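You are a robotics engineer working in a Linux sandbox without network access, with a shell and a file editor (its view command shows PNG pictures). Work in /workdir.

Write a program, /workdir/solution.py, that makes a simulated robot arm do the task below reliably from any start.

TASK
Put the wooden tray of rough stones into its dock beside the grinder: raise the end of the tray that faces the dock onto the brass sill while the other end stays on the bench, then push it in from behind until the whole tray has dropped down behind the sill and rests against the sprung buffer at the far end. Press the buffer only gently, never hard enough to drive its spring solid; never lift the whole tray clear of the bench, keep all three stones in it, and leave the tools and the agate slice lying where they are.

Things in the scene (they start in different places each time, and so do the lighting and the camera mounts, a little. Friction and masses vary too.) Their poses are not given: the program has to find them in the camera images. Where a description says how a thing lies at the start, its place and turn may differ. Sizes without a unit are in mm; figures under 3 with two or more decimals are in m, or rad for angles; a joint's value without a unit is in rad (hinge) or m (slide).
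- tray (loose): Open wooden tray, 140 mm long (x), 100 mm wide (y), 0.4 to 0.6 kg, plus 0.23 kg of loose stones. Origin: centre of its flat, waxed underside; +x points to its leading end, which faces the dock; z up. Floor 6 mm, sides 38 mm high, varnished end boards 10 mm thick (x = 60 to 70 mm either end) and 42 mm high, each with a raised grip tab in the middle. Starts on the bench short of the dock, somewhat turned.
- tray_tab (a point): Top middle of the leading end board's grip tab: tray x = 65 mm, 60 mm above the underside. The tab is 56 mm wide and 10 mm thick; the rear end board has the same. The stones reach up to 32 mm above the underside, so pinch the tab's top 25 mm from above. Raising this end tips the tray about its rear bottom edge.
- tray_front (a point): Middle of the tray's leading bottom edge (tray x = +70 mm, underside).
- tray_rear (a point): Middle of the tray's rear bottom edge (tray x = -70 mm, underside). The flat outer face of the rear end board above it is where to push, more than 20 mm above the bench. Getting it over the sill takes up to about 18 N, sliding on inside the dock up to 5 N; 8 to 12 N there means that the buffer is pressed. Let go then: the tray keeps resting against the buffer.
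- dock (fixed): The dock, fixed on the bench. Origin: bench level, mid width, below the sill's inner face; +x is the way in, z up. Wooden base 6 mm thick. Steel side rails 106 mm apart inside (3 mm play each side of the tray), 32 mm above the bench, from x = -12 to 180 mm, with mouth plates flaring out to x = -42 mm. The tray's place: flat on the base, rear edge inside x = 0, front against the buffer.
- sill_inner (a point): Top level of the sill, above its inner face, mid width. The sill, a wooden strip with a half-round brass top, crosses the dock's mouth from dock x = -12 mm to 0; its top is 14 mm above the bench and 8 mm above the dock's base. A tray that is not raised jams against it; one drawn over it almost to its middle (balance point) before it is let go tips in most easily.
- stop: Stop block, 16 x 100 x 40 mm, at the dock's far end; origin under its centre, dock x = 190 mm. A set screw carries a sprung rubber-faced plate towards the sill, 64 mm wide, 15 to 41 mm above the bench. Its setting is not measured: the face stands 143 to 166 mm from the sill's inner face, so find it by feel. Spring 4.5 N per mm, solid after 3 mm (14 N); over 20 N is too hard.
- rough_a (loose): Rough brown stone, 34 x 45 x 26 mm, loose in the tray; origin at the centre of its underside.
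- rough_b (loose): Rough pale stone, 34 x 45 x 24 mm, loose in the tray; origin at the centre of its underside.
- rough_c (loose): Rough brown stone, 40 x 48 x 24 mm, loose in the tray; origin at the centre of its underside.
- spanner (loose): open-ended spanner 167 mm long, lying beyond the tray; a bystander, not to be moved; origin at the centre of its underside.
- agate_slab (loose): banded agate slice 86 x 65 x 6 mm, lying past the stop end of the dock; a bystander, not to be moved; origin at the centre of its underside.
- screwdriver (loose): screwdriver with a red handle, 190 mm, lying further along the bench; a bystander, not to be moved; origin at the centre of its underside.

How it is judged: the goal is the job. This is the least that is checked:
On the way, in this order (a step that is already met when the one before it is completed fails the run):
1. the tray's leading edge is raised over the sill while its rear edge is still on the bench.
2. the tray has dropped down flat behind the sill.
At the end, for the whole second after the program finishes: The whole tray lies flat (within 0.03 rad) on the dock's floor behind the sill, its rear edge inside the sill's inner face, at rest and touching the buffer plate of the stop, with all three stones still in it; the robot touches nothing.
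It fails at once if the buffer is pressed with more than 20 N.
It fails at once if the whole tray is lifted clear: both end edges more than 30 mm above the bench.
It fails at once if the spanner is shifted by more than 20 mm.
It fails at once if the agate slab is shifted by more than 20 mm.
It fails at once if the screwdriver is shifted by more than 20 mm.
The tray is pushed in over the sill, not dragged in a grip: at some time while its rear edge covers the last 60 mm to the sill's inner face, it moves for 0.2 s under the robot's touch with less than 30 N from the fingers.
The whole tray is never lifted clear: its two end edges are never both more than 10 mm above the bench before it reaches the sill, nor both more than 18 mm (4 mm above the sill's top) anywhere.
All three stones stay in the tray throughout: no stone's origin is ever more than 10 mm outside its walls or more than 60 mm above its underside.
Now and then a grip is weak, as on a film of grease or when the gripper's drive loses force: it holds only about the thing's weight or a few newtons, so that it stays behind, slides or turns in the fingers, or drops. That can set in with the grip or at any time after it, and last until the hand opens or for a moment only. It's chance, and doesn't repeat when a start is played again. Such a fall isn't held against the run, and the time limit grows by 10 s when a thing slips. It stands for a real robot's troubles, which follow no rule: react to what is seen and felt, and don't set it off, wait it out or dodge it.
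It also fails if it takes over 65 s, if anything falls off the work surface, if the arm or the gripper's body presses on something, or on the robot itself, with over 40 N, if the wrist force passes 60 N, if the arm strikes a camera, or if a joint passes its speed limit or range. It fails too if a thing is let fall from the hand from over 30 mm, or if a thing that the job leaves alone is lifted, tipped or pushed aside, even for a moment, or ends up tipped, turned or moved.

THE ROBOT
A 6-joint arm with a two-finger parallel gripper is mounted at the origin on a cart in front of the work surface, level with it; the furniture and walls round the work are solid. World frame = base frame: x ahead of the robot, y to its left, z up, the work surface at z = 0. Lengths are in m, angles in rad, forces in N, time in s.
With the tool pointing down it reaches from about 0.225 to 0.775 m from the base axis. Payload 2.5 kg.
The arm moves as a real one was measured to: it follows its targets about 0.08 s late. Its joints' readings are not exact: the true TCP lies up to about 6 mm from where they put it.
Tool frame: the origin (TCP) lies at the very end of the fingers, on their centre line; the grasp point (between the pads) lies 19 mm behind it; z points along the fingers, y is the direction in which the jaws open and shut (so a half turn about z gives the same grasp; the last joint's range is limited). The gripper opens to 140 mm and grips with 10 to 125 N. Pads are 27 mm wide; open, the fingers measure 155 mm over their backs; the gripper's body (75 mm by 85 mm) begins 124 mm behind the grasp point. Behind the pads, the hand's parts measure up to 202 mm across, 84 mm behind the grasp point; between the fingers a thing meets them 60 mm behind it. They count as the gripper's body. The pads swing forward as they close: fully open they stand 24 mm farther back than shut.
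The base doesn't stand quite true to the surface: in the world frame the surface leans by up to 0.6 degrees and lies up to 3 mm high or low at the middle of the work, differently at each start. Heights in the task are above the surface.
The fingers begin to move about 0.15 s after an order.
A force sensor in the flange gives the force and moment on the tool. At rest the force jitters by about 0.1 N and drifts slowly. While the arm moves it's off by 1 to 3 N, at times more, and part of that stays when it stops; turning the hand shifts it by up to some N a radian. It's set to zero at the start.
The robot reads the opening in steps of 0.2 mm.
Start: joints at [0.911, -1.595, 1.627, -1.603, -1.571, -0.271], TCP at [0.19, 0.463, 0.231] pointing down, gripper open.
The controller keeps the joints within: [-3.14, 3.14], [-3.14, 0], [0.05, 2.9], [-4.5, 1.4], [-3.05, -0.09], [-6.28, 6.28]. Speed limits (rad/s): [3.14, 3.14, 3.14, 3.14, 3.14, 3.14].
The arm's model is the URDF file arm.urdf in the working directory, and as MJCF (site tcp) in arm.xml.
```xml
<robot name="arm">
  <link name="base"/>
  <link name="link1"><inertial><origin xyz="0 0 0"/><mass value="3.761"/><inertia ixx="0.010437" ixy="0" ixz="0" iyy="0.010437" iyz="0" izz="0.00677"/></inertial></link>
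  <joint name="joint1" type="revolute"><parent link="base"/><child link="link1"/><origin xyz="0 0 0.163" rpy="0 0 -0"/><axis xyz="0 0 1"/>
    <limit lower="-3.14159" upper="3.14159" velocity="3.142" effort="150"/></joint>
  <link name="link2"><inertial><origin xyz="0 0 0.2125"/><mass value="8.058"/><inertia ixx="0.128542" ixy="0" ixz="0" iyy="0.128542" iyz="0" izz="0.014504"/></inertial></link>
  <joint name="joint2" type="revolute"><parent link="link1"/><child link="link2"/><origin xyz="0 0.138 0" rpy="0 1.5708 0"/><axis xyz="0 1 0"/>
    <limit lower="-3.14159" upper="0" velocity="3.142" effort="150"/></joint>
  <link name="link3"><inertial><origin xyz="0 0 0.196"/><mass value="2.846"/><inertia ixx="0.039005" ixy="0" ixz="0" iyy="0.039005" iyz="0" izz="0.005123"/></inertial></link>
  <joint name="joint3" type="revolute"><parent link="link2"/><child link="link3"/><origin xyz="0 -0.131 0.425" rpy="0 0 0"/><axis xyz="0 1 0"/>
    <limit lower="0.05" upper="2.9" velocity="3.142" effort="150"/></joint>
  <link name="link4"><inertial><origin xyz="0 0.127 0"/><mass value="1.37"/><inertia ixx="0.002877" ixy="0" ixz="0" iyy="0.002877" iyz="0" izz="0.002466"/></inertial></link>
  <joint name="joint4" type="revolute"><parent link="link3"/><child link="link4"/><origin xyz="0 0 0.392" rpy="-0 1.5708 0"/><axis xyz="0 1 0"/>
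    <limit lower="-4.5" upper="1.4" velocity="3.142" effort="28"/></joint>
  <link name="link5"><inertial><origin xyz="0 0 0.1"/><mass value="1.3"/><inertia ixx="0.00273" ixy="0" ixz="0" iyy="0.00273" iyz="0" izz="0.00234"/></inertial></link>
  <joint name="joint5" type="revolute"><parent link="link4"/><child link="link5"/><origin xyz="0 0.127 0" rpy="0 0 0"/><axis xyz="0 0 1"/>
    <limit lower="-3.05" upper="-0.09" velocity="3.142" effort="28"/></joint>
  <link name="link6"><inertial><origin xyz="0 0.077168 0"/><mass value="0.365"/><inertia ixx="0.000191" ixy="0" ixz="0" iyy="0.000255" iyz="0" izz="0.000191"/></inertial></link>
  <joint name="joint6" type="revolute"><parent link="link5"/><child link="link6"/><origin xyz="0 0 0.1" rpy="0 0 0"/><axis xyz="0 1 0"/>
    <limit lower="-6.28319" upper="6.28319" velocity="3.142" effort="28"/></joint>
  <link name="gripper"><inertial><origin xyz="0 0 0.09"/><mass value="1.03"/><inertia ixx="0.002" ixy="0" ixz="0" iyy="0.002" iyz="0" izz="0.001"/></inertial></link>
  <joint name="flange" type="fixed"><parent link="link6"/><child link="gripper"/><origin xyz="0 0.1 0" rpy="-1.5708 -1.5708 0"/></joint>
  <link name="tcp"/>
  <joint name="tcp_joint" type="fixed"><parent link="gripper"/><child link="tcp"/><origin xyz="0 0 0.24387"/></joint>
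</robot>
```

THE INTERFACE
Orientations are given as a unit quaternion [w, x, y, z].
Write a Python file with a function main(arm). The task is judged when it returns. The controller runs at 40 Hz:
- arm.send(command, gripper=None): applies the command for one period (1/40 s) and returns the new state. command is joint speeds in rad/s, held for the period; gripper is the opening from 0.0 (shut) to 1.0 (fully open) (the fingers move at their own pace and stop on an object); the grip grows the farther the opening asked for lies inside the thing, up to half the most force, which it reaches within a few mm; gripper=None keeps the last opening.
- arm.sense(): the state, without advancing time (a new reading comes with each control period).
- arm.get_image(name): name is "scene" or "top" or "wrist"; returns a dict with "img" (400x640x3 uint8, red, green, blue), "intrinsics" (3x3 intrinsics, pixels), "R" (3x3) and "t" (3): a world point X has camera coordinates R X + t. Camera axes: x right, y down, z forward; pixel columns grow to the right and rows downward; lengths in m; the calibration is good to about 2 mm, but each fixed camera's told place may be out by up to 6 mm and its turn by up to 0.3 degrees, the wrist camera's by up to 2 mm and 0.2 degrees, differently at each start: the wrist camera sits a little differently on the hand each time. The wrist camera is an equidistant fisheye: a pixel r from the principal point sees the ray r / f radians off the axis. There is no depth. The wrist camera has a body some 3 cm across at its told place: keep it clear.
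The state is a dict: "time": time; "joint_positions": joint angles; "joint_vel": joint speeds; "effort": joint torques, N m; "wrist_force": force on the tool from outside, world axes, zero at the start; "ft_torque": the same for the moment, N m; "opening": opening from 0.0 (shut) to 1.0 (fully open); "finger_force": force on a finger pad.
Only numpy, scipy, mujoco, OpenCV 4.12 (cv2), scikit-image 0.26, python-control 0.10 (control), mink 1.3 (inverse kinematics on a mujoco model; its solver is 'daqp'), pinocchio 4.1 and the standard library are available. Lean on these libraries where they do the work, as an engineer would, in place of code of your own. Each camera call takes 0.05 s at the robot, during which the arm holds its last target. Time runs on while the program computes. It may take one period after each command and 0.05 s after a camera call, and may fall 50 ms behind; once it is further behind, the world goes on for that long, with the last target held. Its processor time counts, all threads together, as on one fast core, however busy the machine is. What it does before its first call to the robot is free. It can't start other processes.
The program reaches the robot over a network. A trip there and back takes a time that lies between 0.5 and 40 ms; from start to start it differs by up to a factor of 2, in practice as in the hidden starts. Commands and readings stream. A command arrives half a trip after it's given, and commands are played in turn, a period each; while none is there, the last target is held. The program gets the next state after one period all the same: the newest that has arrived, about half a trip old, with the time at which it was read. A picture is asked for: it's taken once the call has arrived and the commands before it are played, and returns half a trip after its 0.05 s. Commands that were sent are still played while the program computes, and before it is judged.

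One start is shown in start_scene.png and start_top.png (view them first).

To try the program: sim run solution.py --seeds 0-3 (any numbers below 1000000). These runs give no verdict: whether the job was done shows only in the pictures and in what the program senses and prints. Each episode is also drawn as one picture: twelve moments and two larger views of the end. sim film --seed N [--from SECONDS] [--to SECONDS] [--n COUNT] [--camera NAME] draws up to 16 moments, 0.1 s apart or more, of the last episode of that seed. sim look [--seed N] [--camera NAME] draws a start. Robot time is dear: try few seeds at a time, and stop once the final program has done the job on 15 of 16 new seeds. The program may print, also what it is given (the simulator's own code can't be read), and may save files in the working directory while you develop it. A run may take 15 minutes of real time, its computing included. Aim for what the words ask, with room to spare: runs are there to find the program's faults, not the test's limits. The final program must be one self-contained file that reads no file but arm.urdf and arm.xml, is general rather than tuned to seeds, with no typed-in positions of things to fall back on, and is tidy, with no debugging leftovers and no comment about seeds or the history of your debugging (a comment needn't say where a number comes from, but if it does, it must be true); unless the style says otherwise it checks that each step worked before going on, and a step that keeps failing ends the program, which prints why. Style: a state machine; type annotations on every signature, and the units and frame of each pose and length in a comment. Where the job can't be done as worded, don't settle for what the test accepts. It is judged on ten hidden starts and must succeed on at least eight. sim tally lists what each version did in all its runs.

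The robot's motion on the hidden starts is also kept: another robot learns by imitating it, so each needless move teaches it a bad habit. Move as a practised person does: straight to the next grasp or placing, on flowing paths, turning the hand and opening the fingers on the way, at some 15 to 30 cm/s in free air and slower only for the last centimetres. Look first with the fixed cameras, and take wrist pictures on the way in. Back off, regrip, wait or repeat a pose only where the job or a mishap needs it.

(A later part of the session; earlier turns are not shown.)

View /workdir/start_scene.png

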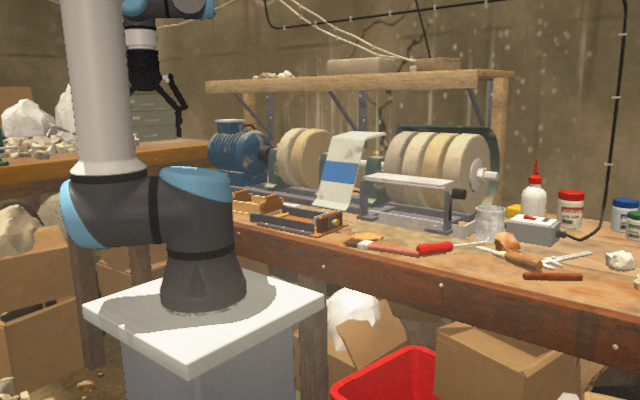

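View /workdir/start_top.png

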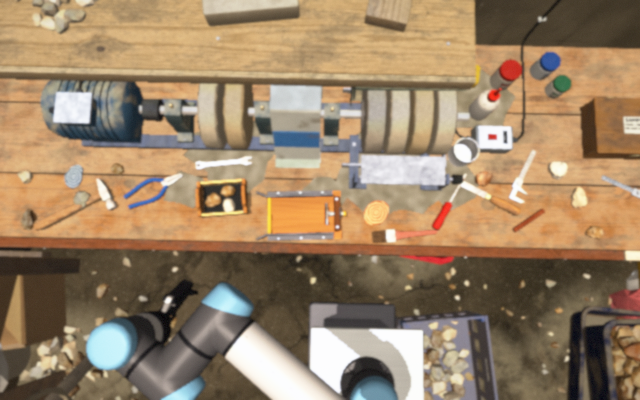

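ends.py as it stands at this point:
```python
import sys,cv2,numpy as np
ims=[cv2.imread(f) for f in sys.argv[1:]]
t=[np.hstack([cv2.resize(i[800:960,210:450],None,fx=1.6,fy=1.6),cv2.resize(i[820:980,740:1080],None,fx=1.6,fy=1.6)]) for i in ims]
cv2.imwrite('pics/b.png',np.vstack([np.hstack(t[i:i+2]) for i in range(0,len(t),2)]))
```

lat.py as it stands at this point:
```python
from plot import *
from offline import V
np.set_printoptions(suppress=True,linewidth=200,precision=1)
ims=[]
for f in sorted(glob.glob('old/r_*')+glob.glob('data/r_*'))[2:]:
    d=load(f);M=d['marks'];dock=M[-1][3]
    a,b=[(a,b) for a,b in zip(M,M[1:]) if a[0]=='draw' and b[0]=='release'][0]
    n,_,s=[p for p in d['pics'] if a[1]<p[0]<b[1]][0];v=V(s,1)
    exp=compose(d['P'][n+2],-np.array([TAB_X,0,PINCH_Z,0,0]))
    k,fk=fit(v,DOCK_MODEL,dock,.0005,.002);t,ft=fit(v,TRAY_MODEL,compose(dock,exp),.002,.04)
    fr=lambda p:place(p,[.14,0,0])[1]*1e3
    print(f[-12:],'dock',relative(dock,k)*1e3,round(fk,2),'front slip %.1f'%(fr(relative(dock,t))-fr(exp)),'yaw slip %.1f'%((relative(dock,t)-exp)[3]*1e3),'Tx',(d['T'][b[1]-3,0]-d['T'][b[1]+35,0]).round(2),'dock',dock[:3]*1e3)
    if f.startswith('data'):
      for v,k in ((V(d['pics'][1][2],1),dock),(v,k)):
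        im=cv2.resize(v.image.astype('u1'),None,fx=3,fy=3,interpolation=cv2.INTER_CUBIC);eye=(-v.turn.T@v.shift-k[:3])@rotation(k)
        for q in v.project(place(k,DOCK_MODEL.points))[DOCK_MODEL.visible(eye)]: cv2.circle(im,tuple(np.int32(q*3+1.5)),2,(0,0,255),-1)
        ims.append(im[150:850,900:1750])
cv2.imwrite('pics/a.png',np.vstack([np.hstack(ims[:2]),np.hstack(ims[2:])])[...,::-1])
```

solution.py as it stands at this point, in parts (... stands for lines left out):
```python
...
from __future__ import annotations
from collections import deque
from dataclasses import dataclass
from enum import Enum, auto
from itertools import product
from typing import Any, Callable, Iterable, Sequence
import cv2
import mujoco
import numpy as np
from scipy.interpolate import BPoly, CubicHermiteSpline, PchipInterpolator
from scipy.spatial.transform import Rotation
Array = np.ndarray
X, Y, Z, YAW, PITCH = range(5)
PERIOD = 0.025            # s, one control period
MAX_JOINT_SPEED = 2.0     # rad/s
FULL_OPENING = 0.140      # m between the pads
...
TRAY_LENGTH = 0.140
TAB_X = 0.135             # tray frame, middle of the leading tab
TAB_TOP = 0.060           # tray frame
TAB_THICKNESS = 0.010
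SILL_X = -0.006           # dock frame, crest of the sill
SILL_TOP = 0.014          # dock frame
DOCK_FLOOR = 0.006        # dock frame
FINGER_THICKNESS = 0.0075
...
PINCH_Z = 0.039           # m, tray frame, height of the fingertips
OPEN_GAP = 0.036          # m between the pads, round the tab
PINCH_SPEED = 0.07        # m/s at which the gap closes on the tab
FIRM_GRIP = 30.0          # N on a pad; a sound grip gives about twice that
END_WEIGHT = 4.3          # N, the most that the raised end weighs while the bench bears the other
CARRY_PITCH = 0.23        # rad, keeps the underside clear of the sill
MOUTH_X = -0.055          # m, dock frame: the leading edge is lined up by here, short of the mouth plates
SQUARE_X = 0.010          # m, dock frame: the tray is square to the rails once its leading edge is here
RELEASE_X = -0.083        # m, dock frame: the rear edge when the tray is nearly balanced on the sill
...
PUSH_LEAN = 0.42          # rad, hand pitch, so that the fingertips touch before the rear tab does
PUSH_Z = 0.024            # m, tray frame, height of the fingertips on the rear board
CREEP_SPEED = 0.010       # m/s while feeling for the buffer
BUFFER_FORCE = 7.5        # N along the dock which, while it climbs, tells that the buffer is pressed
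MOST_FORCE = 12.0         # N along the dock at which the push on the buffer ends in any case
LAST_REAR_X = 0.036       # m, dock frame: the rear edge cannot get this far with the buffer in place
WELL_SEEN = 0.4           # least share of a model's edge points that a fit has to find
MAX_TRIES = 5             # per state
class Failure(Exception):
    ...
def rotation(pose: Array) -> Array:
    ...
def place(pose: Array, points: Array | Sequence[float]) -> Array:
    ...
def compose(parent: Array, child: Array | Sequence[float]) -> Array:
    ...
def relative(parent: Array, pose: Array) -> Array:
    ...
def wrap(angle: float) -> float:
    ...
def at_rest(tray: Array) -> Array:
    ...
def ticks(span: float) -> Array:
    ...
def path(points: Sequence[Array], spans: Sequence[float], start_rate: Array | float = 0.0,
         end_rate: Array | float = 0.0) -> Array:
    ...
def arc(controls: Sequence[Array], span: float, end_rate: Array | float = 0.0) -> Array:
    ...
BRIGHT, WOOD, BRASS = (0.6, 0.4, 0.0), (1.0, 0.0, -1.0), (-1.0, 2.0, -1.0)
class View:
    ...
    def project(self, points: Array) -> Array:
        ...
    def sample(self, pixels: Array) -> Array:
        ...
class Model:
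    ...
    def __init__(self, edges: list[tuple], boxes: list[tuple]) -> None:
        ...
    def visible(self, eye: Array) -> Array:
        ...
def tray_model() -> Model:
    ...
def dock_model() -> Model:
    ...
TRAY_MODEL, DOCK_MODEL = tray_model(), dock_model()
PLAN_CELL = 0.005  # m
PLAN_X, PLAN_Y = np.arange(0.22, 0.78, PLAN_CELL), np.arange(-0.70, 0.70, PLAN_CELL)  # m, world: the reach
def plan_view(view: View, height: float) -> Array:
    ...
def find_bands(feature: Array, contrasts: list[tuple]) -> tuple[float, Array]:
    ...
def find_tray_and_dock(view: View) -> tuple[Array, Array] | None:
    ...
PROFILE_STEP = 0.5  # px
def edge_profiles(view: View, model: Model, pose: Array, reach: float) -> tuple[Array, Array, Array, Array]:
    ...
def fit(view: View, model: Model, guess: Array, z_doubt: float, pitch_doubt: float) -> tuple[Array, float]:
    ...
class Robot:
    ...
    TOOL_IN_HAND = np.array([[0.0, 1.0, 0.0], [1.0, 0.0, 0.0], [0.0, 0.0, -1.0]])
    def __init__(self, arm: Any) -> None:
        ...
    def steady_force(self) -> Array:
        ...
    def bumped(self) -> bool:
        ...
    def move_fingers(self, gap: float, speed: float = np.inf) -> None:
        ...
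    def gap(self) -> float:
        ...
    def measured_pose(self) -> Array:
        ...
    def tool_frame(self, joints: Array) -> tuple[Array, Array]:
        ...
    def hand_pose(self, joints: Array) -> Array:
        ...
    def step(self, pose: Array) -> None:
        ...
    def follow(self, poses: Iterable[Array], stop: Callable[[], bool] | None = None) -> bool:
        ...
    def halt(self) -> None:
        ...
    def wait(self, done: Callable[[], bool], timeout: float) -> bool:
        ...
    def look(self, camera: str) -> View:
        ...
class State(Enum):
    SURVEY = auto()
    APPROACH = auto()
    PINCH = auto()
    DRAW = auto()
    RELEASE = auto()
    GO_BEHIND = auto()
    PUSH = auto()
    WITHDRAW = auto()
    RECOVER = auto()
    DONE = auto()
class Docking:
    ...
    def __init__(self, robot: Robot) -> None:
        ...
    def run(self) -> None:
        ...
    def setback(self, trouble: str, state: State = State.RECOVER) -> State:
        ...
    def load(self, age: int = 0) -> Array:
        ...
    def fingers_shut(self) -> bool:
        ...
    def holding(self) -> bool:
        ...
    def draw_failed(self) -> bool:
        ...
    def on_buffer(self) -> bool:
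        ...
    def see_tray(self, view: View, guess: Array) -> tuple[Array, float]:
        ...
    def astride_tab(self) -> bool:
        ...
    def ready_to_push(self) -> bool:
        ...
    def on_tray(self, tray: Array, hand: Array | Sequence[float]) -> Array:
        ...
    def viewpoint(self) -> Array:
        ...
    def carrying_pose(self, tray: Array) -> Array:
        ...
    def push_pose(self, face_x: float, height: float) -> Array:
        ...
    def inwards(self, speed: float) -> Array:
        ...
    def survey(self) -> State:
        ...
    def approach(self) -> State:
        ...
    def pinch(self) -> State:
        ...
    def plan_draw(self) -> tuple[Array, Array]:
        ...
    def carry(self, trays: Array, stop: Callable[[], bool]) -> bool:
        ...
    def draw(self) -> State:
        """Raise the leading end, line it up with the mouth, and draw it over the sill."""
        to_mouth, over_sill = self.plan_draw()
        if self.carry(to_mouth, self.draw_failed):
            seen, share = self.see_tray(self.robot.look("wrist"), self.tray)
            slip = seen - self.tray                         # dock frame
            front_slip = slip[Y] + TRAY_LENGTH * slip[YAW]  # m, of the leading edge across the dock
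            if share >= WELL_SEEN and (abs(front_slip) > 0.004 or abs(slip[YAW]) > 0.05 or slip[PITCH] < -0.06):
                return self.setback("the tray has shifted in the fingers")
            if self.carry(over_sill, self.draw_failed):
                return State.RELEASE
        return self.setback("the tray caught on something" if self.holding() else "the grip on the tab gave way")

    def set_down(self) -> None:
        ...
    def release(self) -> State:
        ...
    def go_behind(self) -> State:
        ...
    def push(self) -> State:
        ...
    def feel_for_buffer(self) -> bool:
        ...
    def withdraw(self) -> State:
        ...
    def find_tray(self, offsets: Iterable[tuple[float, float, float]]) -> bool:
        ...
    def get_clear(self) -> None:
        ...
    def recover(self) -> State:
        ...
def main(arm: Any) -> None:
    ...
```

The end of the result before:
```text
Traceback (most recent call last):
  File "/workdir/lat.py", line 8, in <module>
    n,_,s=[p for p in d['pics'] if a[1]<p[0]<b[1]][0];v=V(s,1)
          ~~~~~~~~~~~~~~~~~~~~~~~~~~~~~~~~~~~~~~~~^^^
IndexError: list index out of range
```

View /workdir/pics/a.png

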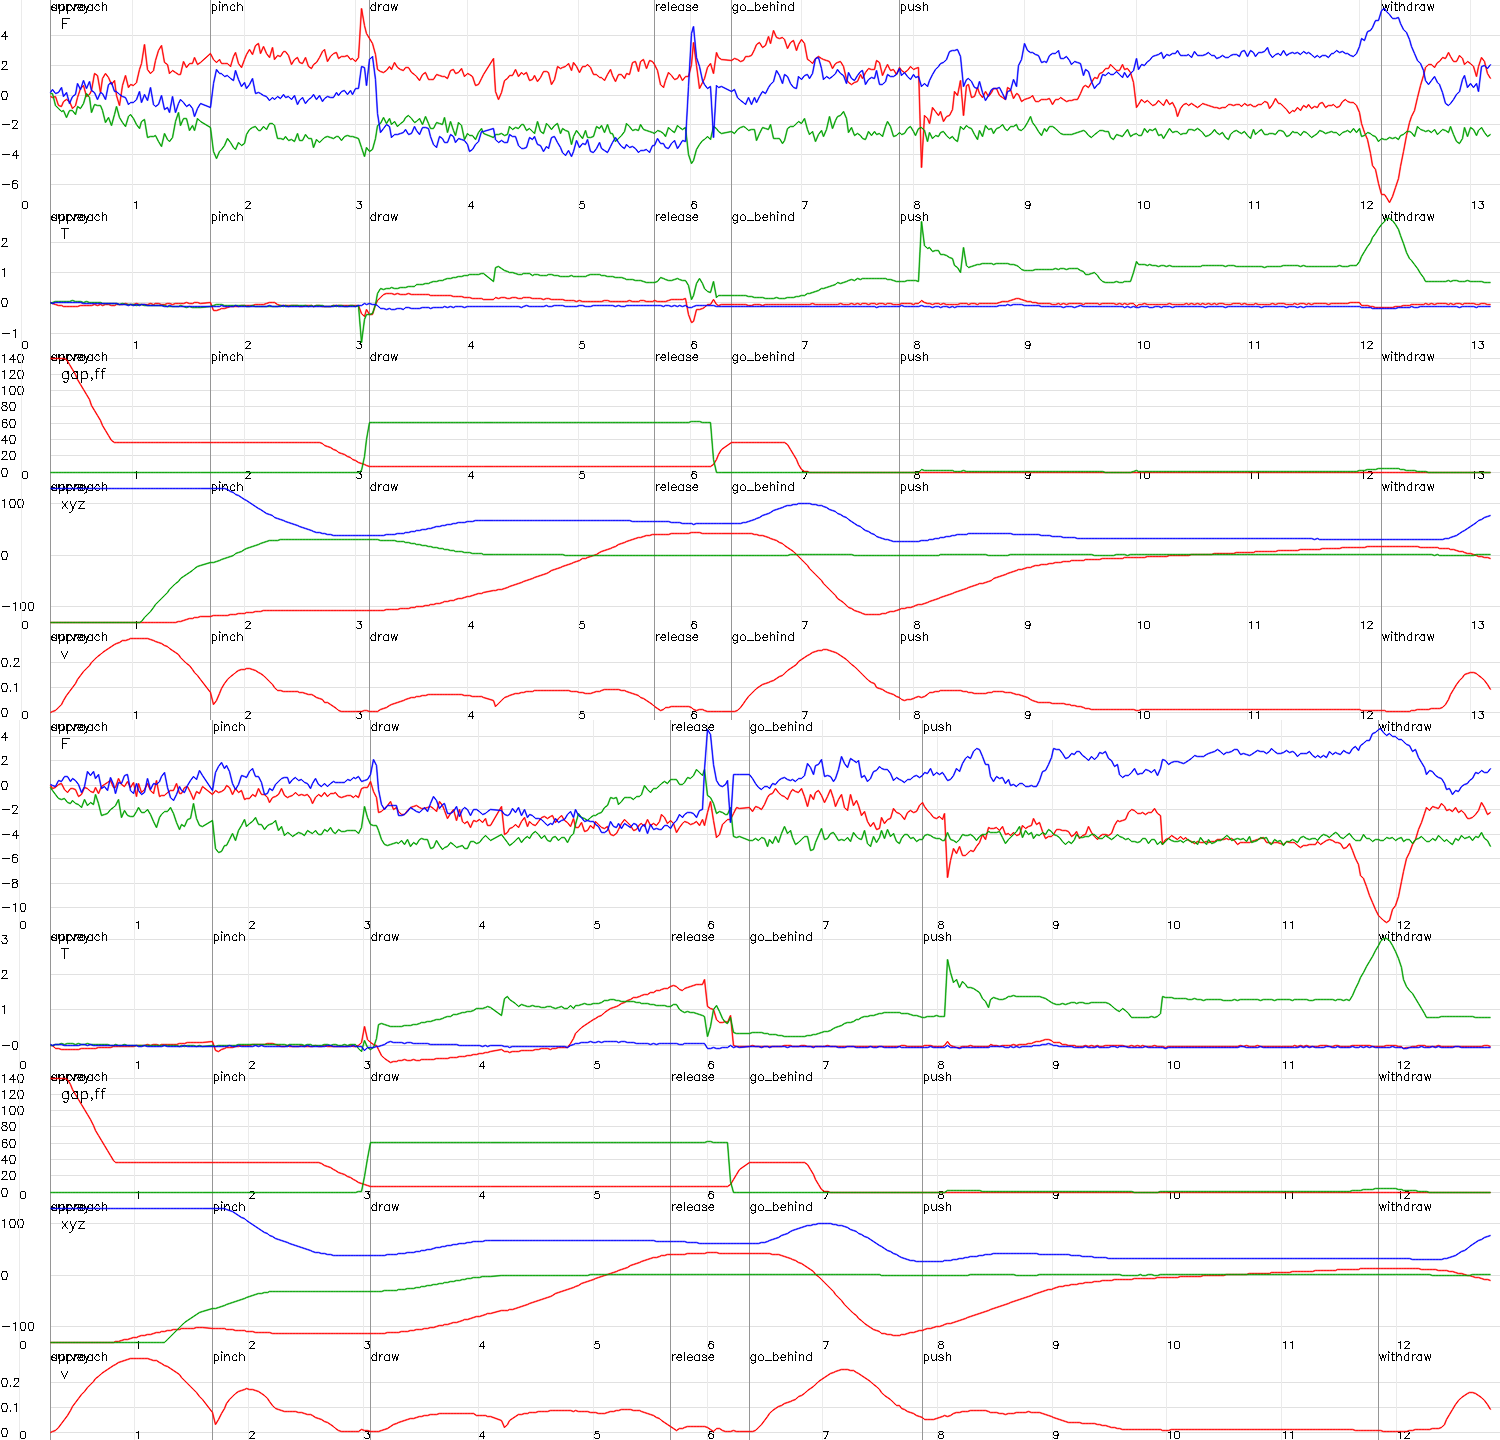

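```bash
cd /workdir; sed -i "s#sorted(glob.glob('old/r_\*')+glob.glob('data/r_\*'))\[2:\]#sorted(glob.glob('old/r_*'))[2:]+sorted(glob.glob('data/r_*'))#" lat.py; python lat.py
```

View /workdir/pics/a.png

```text
22904321.pkl dock [-1.   1.1  0.1  3.7  0.1] 0.45 front slip 0.1 yaw slip -7.7 Tx 0.12 dock [454.8 272.5   3.9]
72569320.pkl dock [ 0.1 -0.3 -0.1  5.2 -0.4] 0.6 front slip -0.2 yaw slip -7.9 Tx 0.16 dock [509.4 275.7   2.6]
86162892.pkl dock [ 0.3 -0.6  0.5  3.1  0.7] 0.6 front slip 0.4 yaw slip 6.9 Tx 0.03 dock [466.1 284.8   3.2]
59817093.pkl dock [-0.5  1.9  0.3 -2.8  0.6] 0.9 front slip -0.0 yaw slip -0.3 Tx 0.08 dock [525.2 285.8   3.8]
88704906.pkl dock [-0.6  0.3  0.1  1.5  0.1] 0.56 front slip -0.1 yaw slip 14.5 Tx 0.04 dock [518.7 301.6   6.2]
02149765.pkl dock [-0.5  1.1  0.7 -3.7  1. ] 0.99 front slip 0.5 yaw slip -4.7 Tx 0.1 dock [462.9 267.9   7.2]
16579937.pkl dock [29.8  1.2  0.1 -2.2  0.1] 0.12 front slip 0.1 yaw slip 0.8 Tx 0.04 dock [511.8 301.9   4.7]
02100515.pkl dock [-0.1 -0.7  0.5  5.5  1. ] 0.94 front slip 0.4 yaw slip -2.3 Tx 0.09 dock [457.8 311.   -2.2]
11255191.pkl dock [-0.3  1.7  0.3 -2.   0.6] 0.86 front slip -0.8 yaw slip 8.2 Tx 0.06 dock [509.9 270.6   0.4]
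81977416.pkl dock [-0.5  0.3  0.3  1.3  0.7] 0.9 front slip -0.1 yaw slip -1.6 Tx 0.06 dock [513.6 277.4   0.4]
96555001.pkl dock [ 0.2  1.2  0.7 -4.1  0.9] 0.99 front slip 0.4 yaw slip -5.8 Tx 0.12 dock [461.  252.    0.5]
85603592.pkl dock [ 0.1  1.   0.4 -9.3  0.8] 0.94 front slip -2.8 yaw slip 10.2 Tx 1.6 dock [503.7 291.2   1.1]
```

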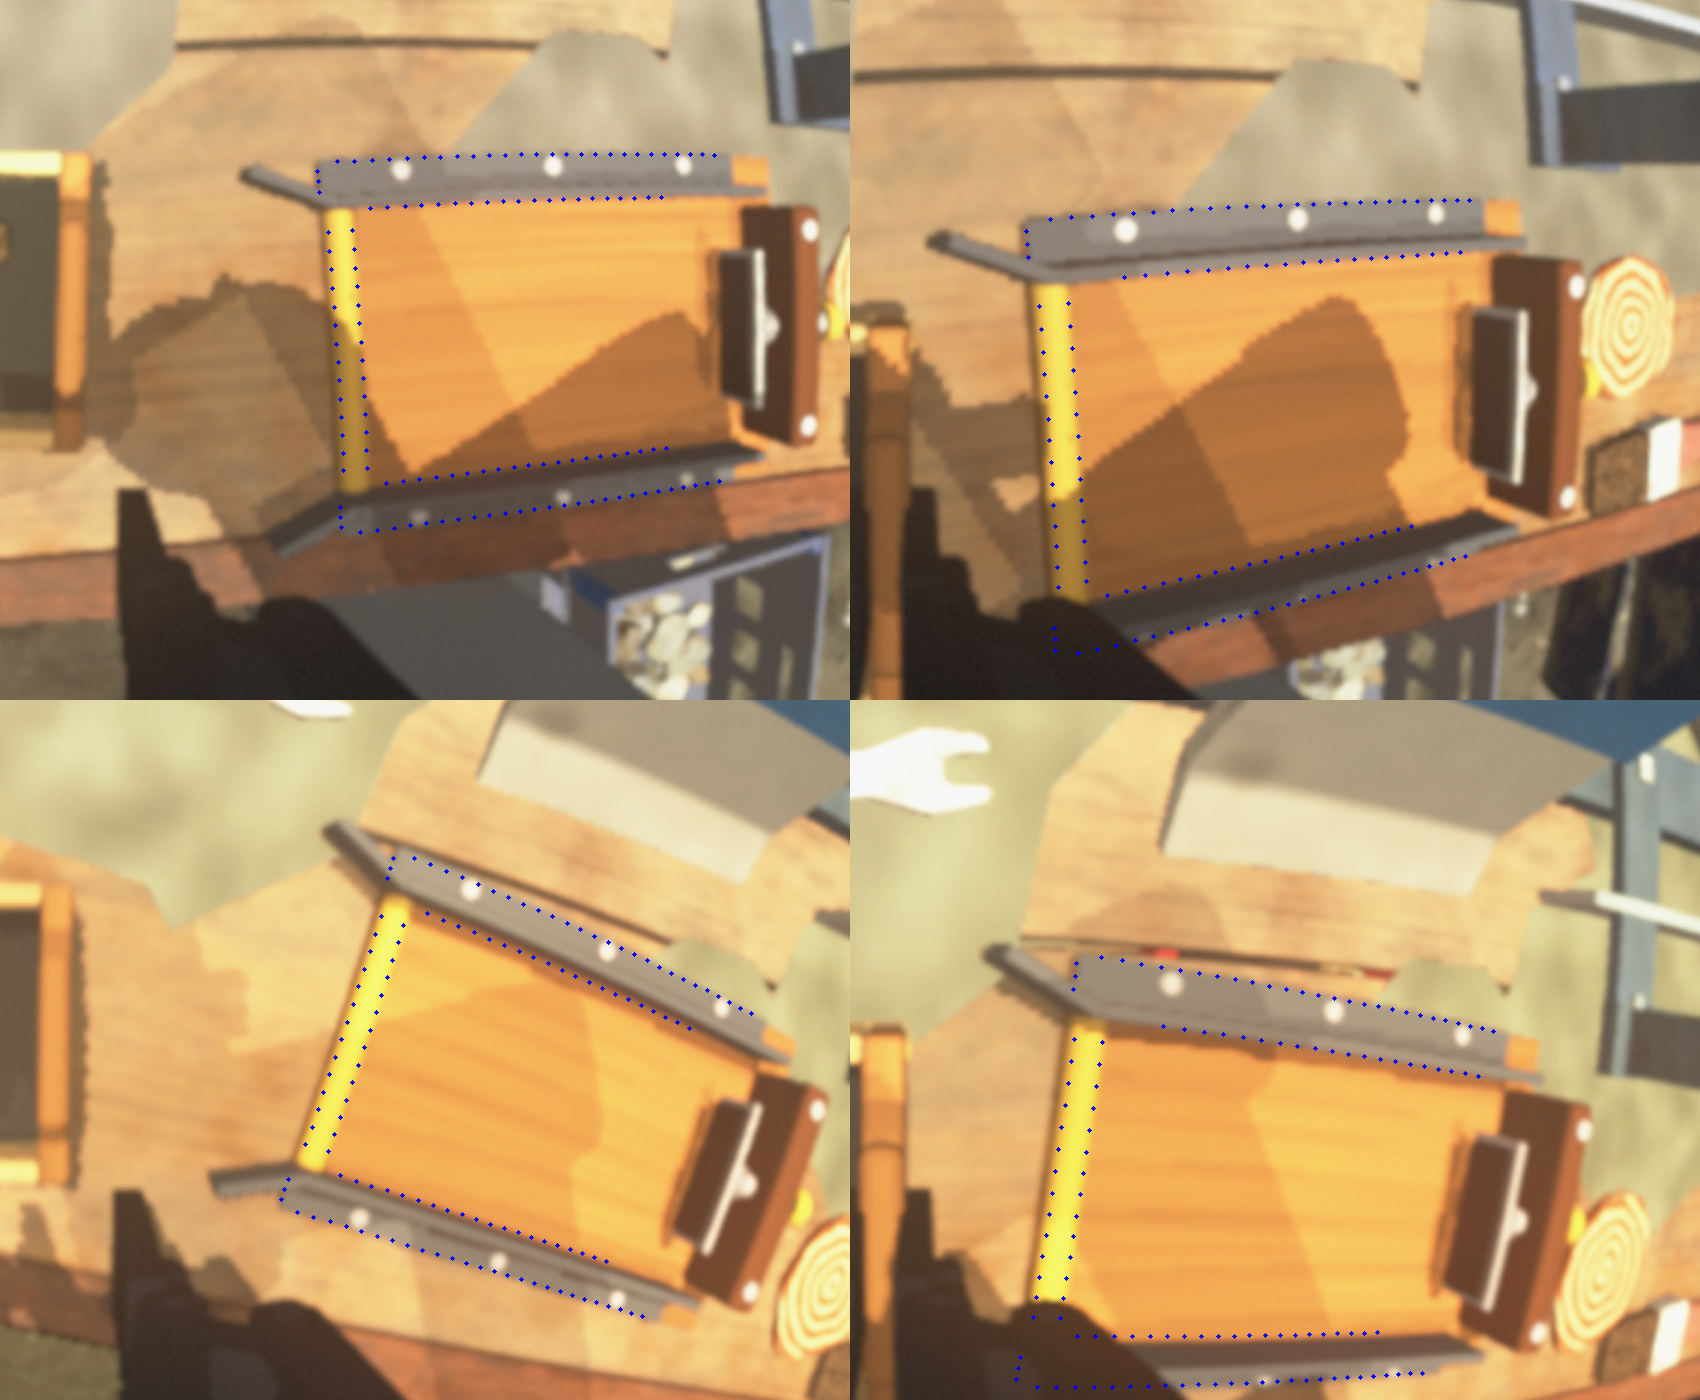

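```bash
cd /workdir; python - <<'E'
s=open('solution.py').read()
def rep(a,b):
    global s
    assert s.count(a)==1,(s.count(a),a); s=s.replace(a,b)
rep('''            slip = seen - self.tray                         # dock frame
            front_slip = slip[Y] + TRAY_LENGTH * slip[YAW]  # m, of the leading edge across the dock
            if share >= WELL_SEEN and (abs(front_slip) > 0.004 or abs(slip[YAW]) > 0.05 or slip[PITCH] < -0.06):
                return self.setback("the tray has shifted in the fingers")
''','''            slip = seen - self.tray if share >= WELL_SEEN else np.zeros(5)  # dock frame
            front_slip = slip[Y] + TRAY_LENGTH * slip[YAW]                  # m, of the leading edge across the dock
            if abs(front_slip) > 0.006 or abs(slip[YAW]) > 0.05 or slip[PITCH] < -0.06:
                return self.setback("the tray has shifted in the fingers")
            # A small offset is steered out before the leading edge reaches the rails.
            over_sill[:, Y] -= front_slip * np.minimum(1.0, np.arange(len(over_sill)) * PERIOD / 0.35)
''')
open('solution.py','w').write(s)
E
awk 'length>120' solution.py; sim run solution.py --seeds 200-207 | grep -v drawn; python ends.py pics/film_*_20[0-7].png
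```

View /workdir/pics/b.png

```text
seed 200: ran (13.96 s, 0.19 s of it while the program computed)
  peaks (forces smoothed over 0.04 s; joint_speed as a share of its limit): {'wrist_N': 9.7, 'joint_speed': 0.25}
  printed:
    12.7 s: the tray lies in the dock against the buffer
seed 201: ran (14.31 s, 0.23 s of it while the program computed)
  peaks (forces smoothed over 0.04 s; joint_speed as a share of its limit): {'wrist_N': 10.16, 'joint_speed': 0.37}
  printed:
    13.0 s: the tray lies in the dock against the buffer
seed 202: ran (14.92 s, 0.19 s of it while the program computed)
  peaks (forces smoothed over 0.04 s; joint_speed as a share of its limit): {'wrist_N': 9.22, 'joint_speed': 0.35}
  printed:
    13.6 s: the tray lies in the dock against the buffer
seed 203: ran (14.72 s, 0.17 s of it while the program computed)
  peaks (forces smoothed over 0.04 s; joint_speed as a share of its limit): {'wrist_N': 9.54, 'joint_speed': 0.34}
  printed:
    13.4 s: the tray lies in the dock against the buffer
seed 204: ran (14.68 s, 0.17 s of it while the program computed)
  peaks (forces smoothed over 0.04 s; joint_speed as a share of its limit): {'wrist_N': 9.24, 'joint_speed': 0.32}
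  printed:
    13.4 s: the tray lies in the dock against the buffer
seed 205: ran (13.12 s, 0.2 s of it while the program computed)
  peaks (forces smoothed over 0.04 s; joint_speed as a share of its limit): {'wrist_N': 9.23, 'joint_speed': 0.37}
  printed:
    11.8 s: the tray lies in the dock against the buffer
seed 206: ran (14.36 s, 0.3 s of it while the program computed)
  peaks (forces smoothed over 0.04 s; joint_speed as a share of its limit): {'wrist_N': 9.99, 'joint_speed': 0.36}
  printed:
    13.1 s: the tray lies in the dock against the buffer
seed 207: ran (15.07 s, 0.23 s of it while the program computed)
  peaks (forces smoothed over 0.04 s; joint_speed as a share of its limit): {'wrist_N': 10.3, 'joint_speed': 0.24}
  printed:
    13.8 s: the tray lies in the dock against the buffer
8 run
```

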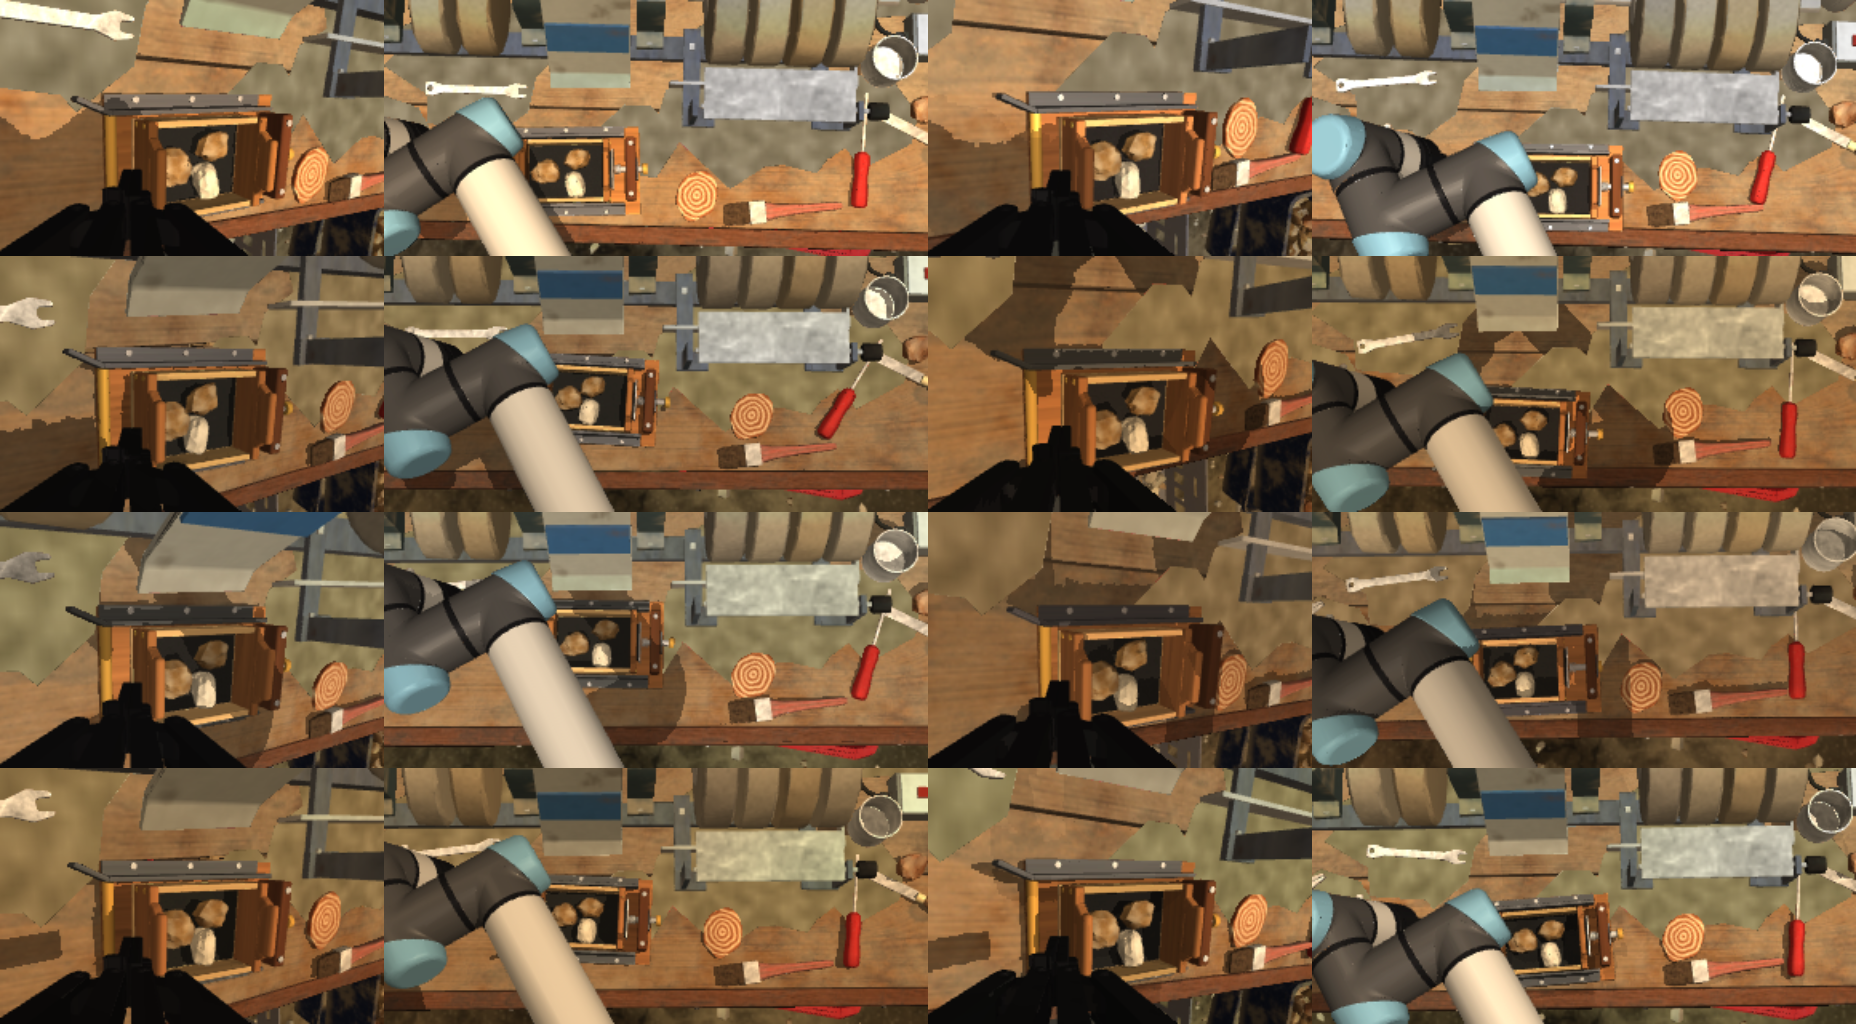

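```bash
cd /workdir; sim run solution.py --seeds 208-215 | grep -v drawn; python ends.py pics/film_*_20[89].png pics/film_*_21[0-5].png; sim film --seed 204 --from 2 --to 10 --n 16 --camera wrist; cp $(ls -t pics/part_*_204.png | head -1) pics/a.png; sim tally solution.py | tail -20
```

View /workdir/pics/b.png

View /workdir/pics/a.png

```text
seed 208: ran (14.0 s, 0.18 s of it while the program computed)
  peaks (forces smoothed over 0.04 s; joint_speed as a share of its limit): {'wrist_N': 9.45, 'joint_speed': 0.26}
  printed:
    12.7 s: the tray lies in the dock against the buffer
seed 209: ran (14.02 s, 0.19 s of it while the program computed)
  peaks (forces smoothed over 0.04 s; joint_speed as a share of its limit): {'wrist_N': 10.17, 'joint_speed': 0.24}
  printed:
    12.7 s: the tray lies in the dock against the buffer
seed 210: ran (14.61 s, 0.21 s of it while the program computed)
  peaks (forces smoothed over 0.04 s; joint_speed as a share of its limit): {'wrist_N': 10.26, 'joint_speed': 0.23}
  printed:
    13.3 s: the tray lies in the dock against the buffer
seed 211: ran (13.79 s, 0.17 s of it while the program computed)
  peaks (forces smoothed over 0.04 s; joint_speed as a share of its limit): {'wrist_N': 9.69, 'joint_speed': 0.23}
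  printed:
    12.5 s: the tray lies in the dock against the buffer
seed 212: ran (13.34 s, 0.17 s of it while the program computed)
  peaks (forces smoothed over 0.04 s; joint_speed as a share of its limit): {'wrist_N': 10.43, 'joint_speed': 0.25}
  printed:
    12.0 s: the tray lies in the dock against the buffer
seed 213: ran (13.93 s, 0.15 s of it while the program computed)
  peaks (forces smoothed over 0.04 s; joint_speed as a share of its limit): {'wrist_N': 9.51, 'joint_speed': 0.4}
  printed:
    12.6 s: the tray lies in the dock against the buffer
seed 214: ran (14.71 s, 0.17 s of it while the program computed)
  peaks (forces smoothed over 0.04 s; joint_speed as a share of its limit): {'wrist_N': 10.26, 'joint_speed': 0.43}
  printed:
    13.4 s: the tray lies in the dock against the buffer
seed 215: ran (14.92 s, 0.15 s of it while the program computed)
  peaks (forces smoothed over 0.04 s; joint_speed as a share of its limit): {'wrist_N': 9.15, 'joint_speed': 0.22}
  printed:
    13.6 s: the tray lies in the dock against the buffer
8 run
picture: /workdir/pics/part_1_204.png
version 1, probe0.py: 8 runs, on seeds 0-7; peak wrist force 0 N, highest fall 0 mm, largest shift of a thing to be left alone 0 mm
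version 2, probe1.py: 4 runs, on seeds 0-3; peak wrist force 4 N, highest fall 0 mm, largest shift of a thing to be left alone 0 mm
version 3, dev.py: 2 runs, on seeds 0-1; peak wrist force 9 N, highest fall 1 mm, largest shift of a thing to be left alone 0 mm
version 4, dev.py: 6 runs, on seeds 2-7; peak wrist force 10 N, highest fall 1 mm, largest shift of a thing to be left alone 0 mm
version 5, fault.py: 4 runs, on seeds 8-11; peak wrist force 10 N, highest fall 8 mm, largest shift of a thing to be left alone 0 mm
version 6, solution.py: 8 runs, on seeds 100-107; peak wrist force 11 N, highest fall 1 mm, largest shift of a thing to be left alone 0 mm
version 7, dev.py: 2 runs, on seeds 100,103; peak wrist force 10 N, highest fall 1 mm, largest shift of a thing to be left alone 0 mm
version 8, solution.py as it stands: 16 runs, on seeds 200-215; peak wrist force 10 N, highest fall 1 mm, largest shift of a thing to be left alone 0 mm
```

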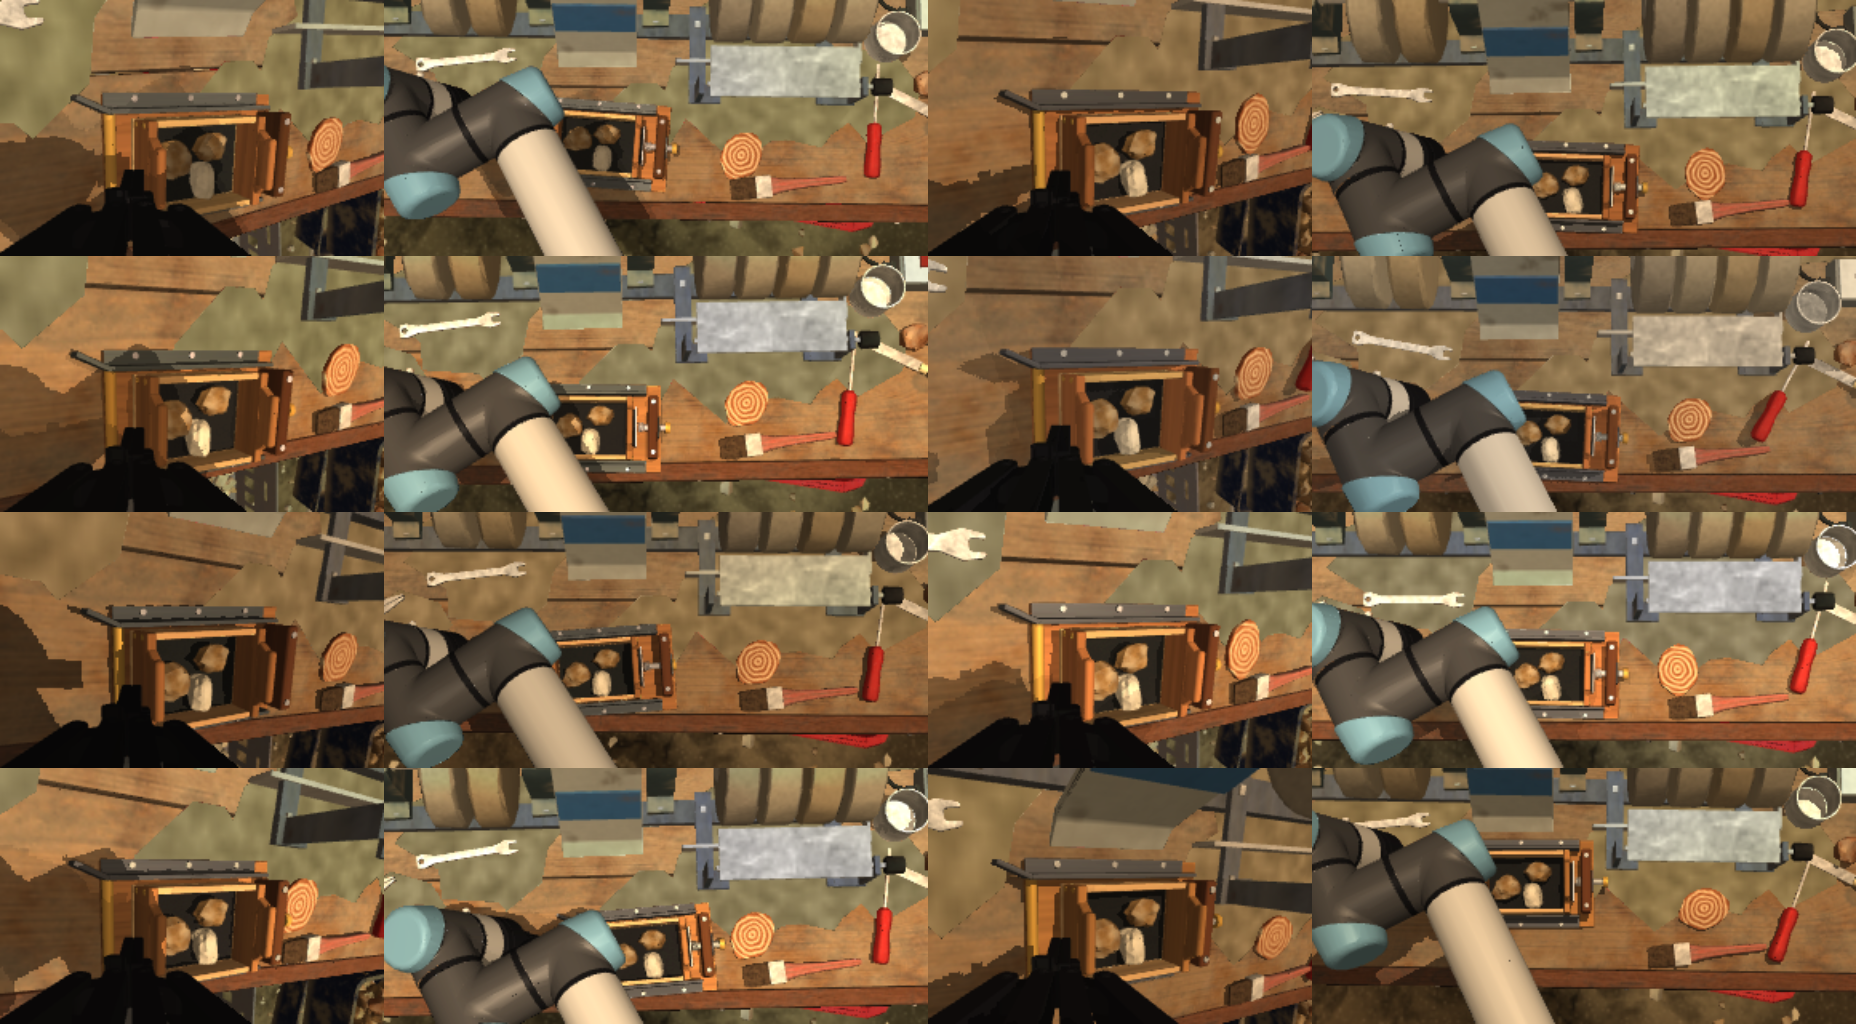

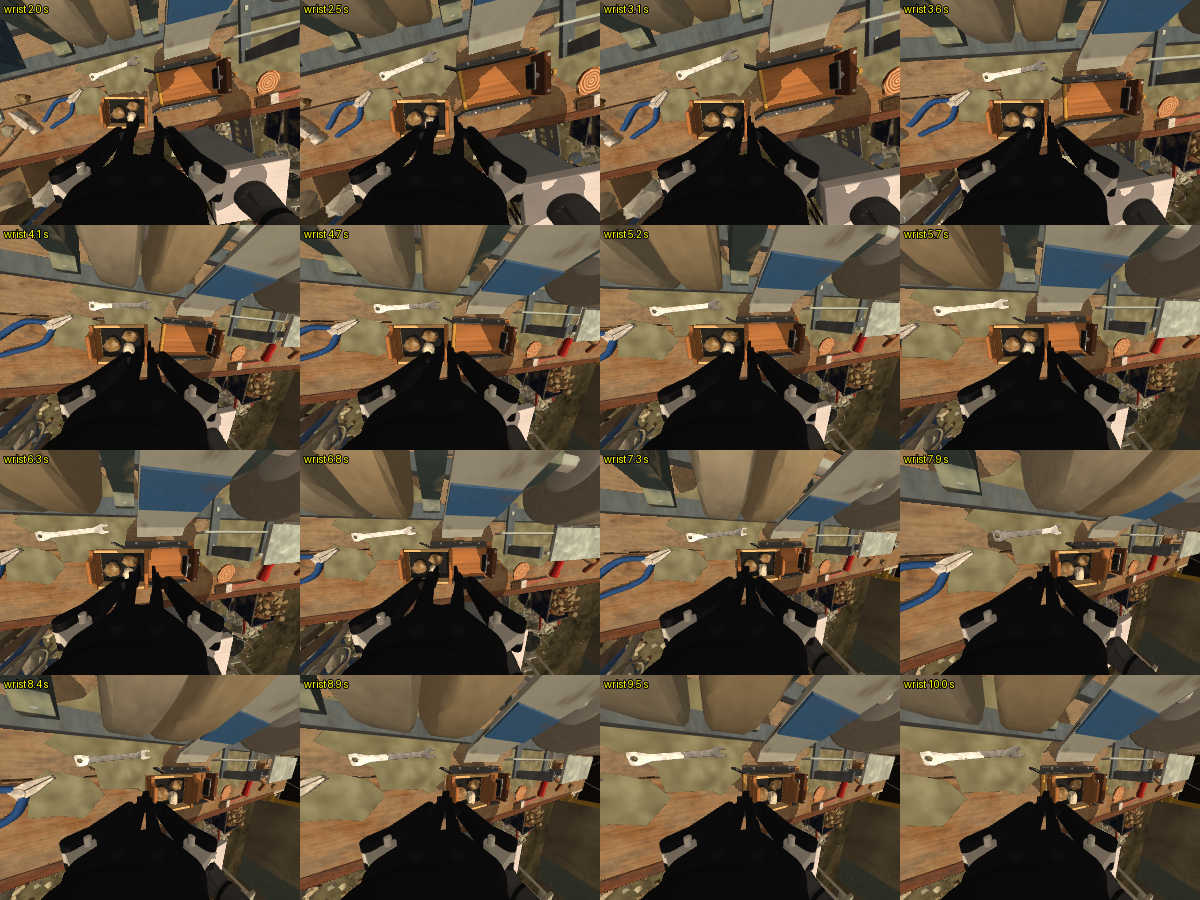

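```bash
cd /workdir; mkdir -p dev; mv data old probe*.py coarse.py viz*.py fit0.py det.py sill.py lat.py loads.py margin.py refit.py swept.py ends.py plot.py offline.py arccheck.py dev.py devtail.py fault.py faulttail.py dev/; rm -rf __pycache__; grep -n -i "DBG\|seed\|pickle" solution.py; wc -l solution.py; ls
```

```text
762 solution.py
arm.urdf
arm.xml
dev
pics
solution.py
start_scene.png
start_top.png
```

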